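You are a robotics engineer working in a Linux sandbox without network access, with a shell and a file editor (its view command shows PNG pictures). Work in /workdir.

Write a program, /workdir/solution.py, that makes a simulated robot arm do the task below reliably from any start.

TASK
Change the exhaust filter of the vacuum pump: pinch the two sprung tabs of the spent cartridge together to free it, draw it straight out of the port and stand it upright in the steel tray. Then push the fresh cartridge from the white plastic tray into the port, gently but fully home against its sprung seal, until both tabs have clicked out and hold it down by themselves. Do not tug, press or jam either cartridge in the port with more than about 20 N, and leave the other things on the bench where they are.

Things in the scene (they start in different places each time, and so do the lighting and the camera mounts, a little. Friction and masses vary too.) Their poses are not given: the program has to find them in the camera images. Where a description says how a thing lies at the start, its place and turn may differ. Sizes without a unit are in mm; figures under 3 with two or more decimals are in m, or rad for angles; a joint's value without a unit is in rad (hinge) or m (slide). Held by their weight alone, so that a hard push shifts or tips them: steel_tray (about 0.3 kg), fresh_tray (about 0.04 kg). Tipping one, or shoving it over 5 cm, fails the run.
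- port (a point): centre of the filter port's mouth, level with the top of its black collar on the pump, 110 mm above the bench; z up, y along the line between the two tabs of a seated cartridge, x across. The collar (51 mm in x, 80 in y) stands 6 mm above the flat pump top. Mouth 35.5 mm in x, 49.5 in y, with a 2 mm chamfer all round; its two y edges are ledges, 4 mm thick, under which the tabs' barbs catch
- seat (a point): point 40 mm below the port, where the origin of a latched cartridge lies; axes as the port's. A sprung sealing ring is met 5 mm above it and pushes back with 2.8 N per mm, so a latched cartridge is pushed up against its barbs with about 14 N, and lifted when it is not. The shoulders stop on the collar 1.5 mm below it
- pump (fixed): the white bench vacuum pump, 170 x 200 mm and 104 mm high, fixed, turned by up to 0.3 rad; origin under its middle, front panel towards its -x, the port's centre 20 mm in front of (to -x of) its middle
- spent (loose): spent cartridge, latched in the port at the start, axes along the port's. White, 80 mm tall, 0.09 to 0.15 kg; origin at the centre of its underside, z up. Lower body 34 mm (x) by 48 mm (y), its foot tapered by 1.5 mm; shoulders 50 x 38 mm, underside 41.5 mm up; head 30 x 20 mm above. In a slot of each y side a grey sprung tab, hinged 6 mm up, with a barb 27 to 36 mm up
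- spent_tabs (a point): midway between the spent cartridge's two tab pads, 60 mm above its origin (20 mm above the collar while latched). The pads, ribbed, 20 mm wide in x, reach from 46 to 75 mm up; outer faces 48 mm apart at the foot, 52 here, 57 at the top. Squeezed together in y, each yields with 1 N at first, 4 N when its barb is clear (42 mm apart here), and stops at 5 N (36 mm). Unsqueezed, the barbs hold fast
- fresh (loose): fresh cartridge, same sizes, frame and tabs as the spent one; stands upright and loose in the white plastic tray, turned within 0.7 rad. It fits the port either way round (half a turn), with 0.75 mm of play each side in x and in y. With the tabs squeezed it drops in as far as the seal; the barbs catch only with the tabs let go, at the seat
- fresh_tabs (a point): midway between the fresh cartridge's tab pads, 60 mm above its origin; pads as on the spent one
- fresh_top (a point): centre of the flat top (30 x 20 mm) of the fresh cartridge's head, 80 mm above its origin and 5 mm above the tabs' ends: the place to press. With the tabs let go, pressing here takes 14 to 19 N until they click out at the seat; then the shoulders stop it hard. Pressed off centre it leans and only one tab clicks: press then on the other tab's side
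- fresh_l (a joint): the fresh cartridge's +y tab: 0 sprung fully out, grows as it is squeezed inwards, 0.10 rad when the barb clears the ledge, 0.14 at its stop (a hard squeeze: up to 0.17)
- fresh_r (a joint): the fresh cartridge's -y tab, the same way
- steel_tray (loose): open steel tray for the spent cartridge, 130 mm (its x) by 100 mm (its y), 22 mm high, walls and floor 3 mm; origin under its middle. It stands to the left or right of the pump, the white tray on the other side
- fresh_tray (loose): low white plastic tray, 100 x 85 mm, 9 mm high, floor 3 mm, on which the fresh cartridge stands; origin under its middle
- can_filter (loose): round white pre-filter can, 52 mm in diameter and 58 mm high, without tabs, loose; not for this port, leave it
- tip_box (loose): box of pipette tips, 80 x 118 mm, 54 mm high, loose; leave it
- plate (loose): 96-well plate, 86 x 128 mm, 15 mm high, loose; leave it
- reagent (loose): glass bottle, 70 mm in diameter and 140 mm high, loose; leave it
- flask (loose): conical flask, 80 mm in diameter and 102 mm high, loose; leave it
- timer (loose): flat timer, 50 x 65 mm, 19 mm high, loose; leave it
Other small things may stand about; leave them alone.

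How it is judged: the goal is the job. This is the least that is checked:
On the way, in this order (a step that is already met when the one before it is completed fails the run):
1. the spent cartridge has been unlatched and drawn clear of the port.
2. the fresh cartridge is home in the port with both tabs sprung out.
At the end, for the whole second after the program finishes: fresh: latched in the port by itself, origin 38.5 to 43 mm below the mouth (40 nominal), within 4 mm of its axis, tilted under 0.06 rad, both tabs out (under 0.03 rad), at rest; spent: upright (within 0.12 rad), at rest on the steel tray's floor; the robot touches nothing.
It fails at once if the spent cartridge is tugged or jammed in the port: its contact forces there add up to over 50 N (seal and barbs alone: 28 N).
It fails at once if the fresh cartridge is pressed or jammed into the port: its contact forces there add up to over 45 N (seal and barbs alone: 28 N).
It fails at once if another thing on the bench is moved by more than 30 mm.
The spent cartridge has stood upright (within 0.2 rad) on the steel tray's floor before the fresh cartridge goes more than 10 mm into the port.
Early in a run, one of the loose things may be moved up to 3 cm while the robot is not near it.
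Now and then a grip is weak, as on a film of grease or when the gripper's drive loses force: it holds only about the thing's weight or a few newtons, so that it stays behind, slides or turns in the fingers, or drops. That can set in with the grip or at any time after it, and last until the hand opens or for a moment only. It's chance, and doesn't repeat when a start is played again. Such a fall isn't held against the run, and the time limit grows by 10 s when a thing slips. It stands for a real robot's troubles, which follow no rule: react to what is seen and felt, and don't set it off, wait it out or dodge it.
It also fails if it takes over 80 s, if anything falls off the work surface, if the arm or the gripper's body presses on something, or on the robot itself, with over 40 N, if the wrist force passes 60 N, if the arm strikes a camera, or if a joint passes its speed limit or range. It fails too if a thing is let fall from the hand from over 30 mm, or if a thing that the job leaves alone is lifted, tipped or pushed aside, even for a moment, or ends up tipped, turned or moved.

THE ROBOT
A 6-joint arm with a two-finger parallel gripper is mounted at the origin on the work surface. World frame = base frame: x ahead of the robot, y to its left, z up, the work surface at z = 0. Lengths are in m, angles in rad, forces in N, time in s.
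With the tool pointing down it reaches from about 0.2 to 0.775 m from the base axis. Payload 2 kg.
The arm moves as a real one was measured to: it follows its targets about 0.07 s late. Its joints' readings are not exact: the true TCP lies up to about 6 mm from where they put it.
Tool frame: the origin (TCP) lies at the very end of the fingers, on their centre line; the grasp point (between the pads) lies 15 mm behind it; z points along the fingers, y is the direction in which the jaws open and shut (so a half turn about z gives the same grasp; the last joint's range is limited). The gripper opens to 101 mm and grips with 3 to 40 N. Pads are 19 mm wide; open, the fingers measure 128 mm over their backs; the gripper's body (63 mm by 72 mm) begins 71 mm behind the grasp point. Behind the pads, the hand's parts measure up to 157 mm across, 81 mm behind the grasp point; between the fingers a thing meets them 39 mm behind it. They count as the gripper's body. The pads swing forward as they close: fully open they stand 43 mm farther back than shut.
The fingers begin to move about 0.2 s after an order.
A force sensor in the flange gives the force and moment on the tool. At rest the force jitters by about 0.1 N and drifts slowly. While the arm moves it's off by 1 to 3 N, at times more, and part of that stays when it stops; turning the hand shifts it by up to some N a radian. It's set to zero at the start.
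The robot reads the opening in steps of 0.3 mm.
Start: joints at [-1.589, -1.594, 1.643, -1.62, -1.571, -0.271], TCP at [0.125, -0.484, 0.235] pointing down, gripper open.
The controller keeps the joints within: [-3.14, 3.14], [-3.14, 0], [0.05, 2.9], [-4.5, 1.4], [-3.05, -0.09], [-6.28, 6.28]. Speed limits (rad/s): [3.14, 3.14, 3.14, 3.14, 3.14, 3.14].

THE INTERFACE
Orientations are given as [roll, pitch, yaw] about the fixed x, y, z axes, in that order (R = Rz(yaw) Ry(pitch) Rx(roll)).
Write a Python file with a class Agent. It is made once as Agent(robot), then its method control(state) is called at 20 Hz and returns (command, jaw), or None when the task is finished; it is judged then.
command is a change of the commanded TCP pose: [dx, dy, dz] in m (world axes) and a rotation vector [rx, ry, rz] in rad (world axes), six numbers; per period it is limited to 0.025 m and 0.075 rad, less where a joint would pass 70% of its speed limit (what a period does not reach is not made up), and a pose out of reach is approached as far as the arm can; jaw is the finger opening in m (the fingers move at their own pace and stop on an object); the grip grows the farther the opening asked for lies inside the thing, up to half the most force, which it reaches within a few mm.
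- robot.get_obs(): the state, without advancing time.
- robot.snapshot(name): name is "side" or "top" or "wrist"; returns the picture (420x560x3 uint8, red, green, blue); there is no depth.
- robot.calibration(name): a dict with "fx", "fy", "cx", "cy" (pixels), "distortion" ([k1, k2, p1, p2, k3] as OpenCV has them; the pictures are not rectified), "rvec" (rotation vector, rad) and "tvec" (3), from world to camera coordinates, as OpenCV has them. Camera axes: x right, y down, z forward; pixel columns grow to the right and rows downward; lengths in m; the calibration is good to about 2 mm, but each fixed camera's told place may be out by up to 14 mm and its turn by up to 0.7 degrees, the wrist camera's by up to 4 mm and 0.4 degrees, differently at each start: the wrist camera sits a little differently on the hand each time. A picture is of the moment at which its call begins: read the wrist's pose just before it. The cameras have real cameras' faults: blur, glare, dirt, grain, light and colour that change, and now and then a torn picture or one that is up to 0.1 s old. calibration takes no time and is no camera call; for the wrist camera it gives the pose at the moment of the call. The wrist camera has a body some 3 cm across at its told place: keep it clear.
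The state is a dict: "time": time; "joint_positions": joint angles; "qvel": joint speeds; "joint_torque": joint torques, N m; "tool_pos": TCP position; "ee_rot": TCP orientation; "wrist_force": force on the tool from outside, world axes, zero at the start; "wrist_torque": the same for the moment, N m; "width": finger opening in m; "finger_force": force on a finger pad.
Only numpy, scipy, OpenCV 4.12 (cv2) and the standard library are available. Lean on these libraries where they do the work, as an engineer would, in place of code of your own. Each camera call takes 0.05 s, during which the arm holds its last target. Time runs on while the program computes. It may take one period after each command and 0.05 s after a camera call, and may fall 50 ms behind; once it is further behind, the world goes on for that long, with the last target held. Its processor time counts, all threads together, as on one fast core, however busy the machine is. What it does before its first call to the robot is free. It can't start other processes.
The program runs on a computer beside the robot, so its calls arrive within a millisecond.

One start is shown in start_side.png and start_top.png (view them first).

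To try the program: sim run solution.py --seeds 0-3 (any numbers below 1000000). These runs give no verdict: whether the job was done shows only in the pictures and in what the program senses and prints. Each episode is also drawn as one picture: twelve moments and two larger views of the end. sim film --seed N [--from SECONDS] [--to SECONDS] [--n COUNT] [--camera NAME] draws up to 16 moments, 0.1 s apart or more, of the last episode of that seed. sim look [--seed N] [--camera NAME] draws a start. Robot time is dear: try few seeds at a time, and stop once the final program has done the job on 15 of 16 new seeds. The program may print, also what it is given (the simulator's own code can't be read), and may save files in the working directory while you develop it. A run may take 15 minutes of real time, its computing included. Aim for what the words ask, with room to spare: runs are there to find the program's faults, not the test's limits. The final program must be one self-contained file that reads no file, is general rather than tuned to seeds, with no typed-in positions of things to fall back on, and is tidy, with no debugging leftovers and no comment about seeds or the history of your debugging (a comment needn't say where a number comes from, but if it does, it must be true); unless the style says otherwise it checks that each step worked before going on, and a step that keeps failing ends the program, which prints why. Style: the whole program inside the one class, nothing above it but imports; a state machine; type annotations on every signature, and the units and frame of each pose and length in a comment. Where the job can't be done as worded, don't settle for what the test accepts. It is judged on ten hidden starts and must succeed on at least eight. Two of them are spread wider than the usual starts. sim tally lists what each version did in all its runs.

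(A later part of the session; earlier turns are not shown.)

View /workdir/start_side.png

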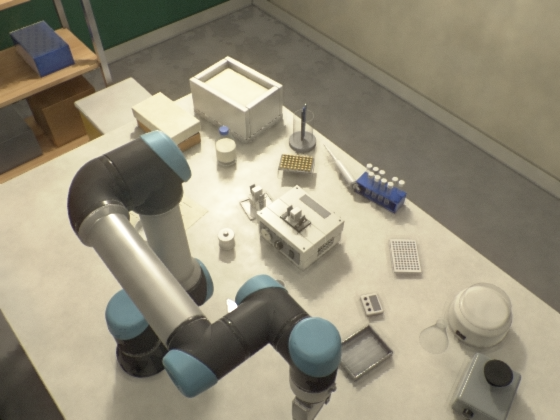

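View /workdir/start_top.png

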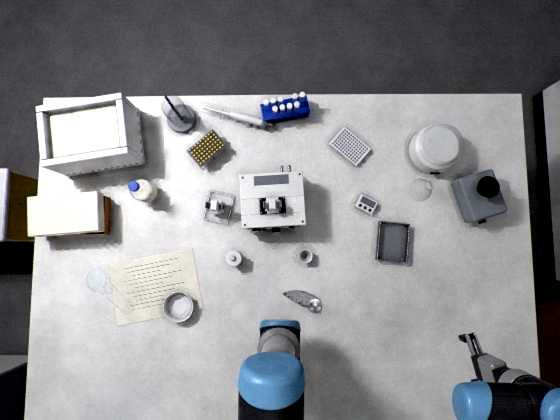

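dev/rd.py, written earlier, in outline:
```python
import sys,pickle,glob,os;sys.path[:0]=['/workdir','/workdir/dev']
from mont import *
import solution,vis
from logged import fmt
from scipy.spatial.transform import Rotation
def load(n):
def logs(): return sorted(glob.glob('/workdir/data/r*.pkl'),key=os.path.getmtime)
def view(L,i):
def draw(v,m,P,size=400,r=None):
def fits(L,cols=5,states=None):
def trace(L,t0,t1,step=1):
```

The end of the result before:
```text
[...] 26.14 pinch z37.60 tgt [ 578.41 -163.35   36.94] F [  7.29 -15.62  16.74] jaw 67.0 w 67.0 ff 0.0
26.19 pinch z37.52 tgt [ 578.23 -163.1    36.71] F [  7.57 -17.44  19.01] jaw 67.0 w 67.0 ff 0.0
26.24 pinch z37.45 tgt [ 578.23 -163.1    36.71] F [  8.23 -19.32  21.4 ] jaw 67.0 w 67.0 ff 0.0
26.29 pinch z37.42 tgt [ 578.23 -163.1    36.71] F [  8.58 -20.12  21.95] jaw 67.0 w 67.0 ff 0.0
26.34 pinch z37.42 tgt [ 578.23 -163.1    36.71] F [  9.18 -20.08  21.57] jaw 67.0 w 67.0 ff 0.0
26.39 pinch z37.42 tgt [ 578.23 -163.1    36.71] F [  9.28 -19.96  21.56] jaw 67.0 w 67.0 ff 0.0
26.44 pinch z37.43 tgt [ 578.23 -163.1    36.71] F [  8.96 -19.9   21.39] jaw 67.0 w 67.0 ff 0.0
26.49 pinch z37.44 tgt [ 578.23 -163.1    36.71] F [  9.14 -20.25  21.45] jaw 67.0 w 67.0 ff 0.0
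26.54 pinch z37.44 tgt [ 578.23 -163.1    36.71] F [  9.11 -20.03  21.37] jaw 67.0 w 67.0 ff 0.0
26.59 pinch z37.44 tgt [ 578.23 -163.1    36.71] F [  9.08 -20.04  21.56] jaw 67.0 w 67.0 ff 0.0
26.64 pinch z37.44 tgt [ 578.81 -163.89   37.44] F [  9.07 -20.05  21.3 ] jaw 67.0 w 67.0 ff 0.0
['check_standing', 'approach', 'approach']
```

```bash
cd /workdir; python3 - <<'E'
import sys;sys.path[:0]=['dev']
from rd import *
rows={}
for n in logs():
    try: L=load(n)
    except Exception: continue
    port=None;c=None
    for f in L.get('fits',[]):
        try: i,m,(q,P)=f; st=L['views'][i][0]
        except Exception: continue
        if st=='find_port': port=P
        if st=='approach' and q>.19: c=P
    if port is None or c is None: continue
    loc=(c[:3,3]-port[:3,3])@A.level(port)[:3,:3]-A.PUMP_CENTRE
    rows[tuple(np.round(port[:2,3]*200))]=np.linalg.norm(np.maximum(np.abs(loc[:2])-A.PUMP_HALF[:2],0))*1000
print(len(rows),np.round(sorted(rows.values())))
E
sim tally; md5sum solution.py; rm -rf __pycache__
```

```text
9 [ 58.  96. 107. 117. 126. 141. 165. 190. 207.]
versions 1-2: 2 runs
version 3, dev/logged.py: 1 runs, on seeds 1; peak wrist force 63 N, highest fall 0 mm, largest shift of a thing to be left alone 0 mm
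version 4, dev/logged.py: 5 runs, on seeds 1-2,5,12,24; peak wrist force 22 N, highest fall 0 mm, largest shift of a thing to be left alone 0 mm
version 5, dev/logged.py: 4 runs, on seeds 5,30-32; peak wrist force 22 N, highest fall 0 mm, largest shift of a thing to be left alone 0 mm
version 6, dev/drop.py: 1 runs, on seeds 31; peak wrist force 5 N, highest fall 89 mm, largest shift of a thing to be left alone 0 mm
version 7, dev/dropA.py: 1 runs, on seeds 31; peak wrist force 18 N, highest fall 88 mm, largest shift of a thing to be left alone 18 mm
version 8, dev/dropB.py: 1 runs, on seeds 32; peak wrist force 19 N, highest fall 91 mm, largest shift of a thing to be left alone 5 mm
version 9, dev/dropC.py: 1 runs, on seeds 33; peak wrist force 19 N, highest fall 7 mm, largest shift of a thing to be left alone 0 mm
version 10, dev/offc.py: 1 runs, on seeds 34; peak wrist force 19 N, highest fall 0 mm, largest shift of a thing to be left alone 0 mm
version 11, dev/dropD.py: 4 runs, on seeds 35-36; peak wrist force 21 N, highest fall 294 mm, largest shift of a thing to be left alone 0 mm
version 12, solution.py: 8 runs, on seeds 100-107; peak wrist force 20 N, highest fall 0 mm, largest shift of a thing to be left alone 0 mm
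version 13, solution.py as it stands: 16 runs, on seeds 200-215; peak wrist force 29 N, highest fall 0 mm, largest shift of a thing to be left alone 0 mm
version 14, dev/logged.py: 1 runs, on seeds 214; peak wrist force 29 N, highest fall 0 mm, largest shift of a thing to be left alone 0 mm
356421c4426a6250d88e3e095e6ae1dc  solution.py
```

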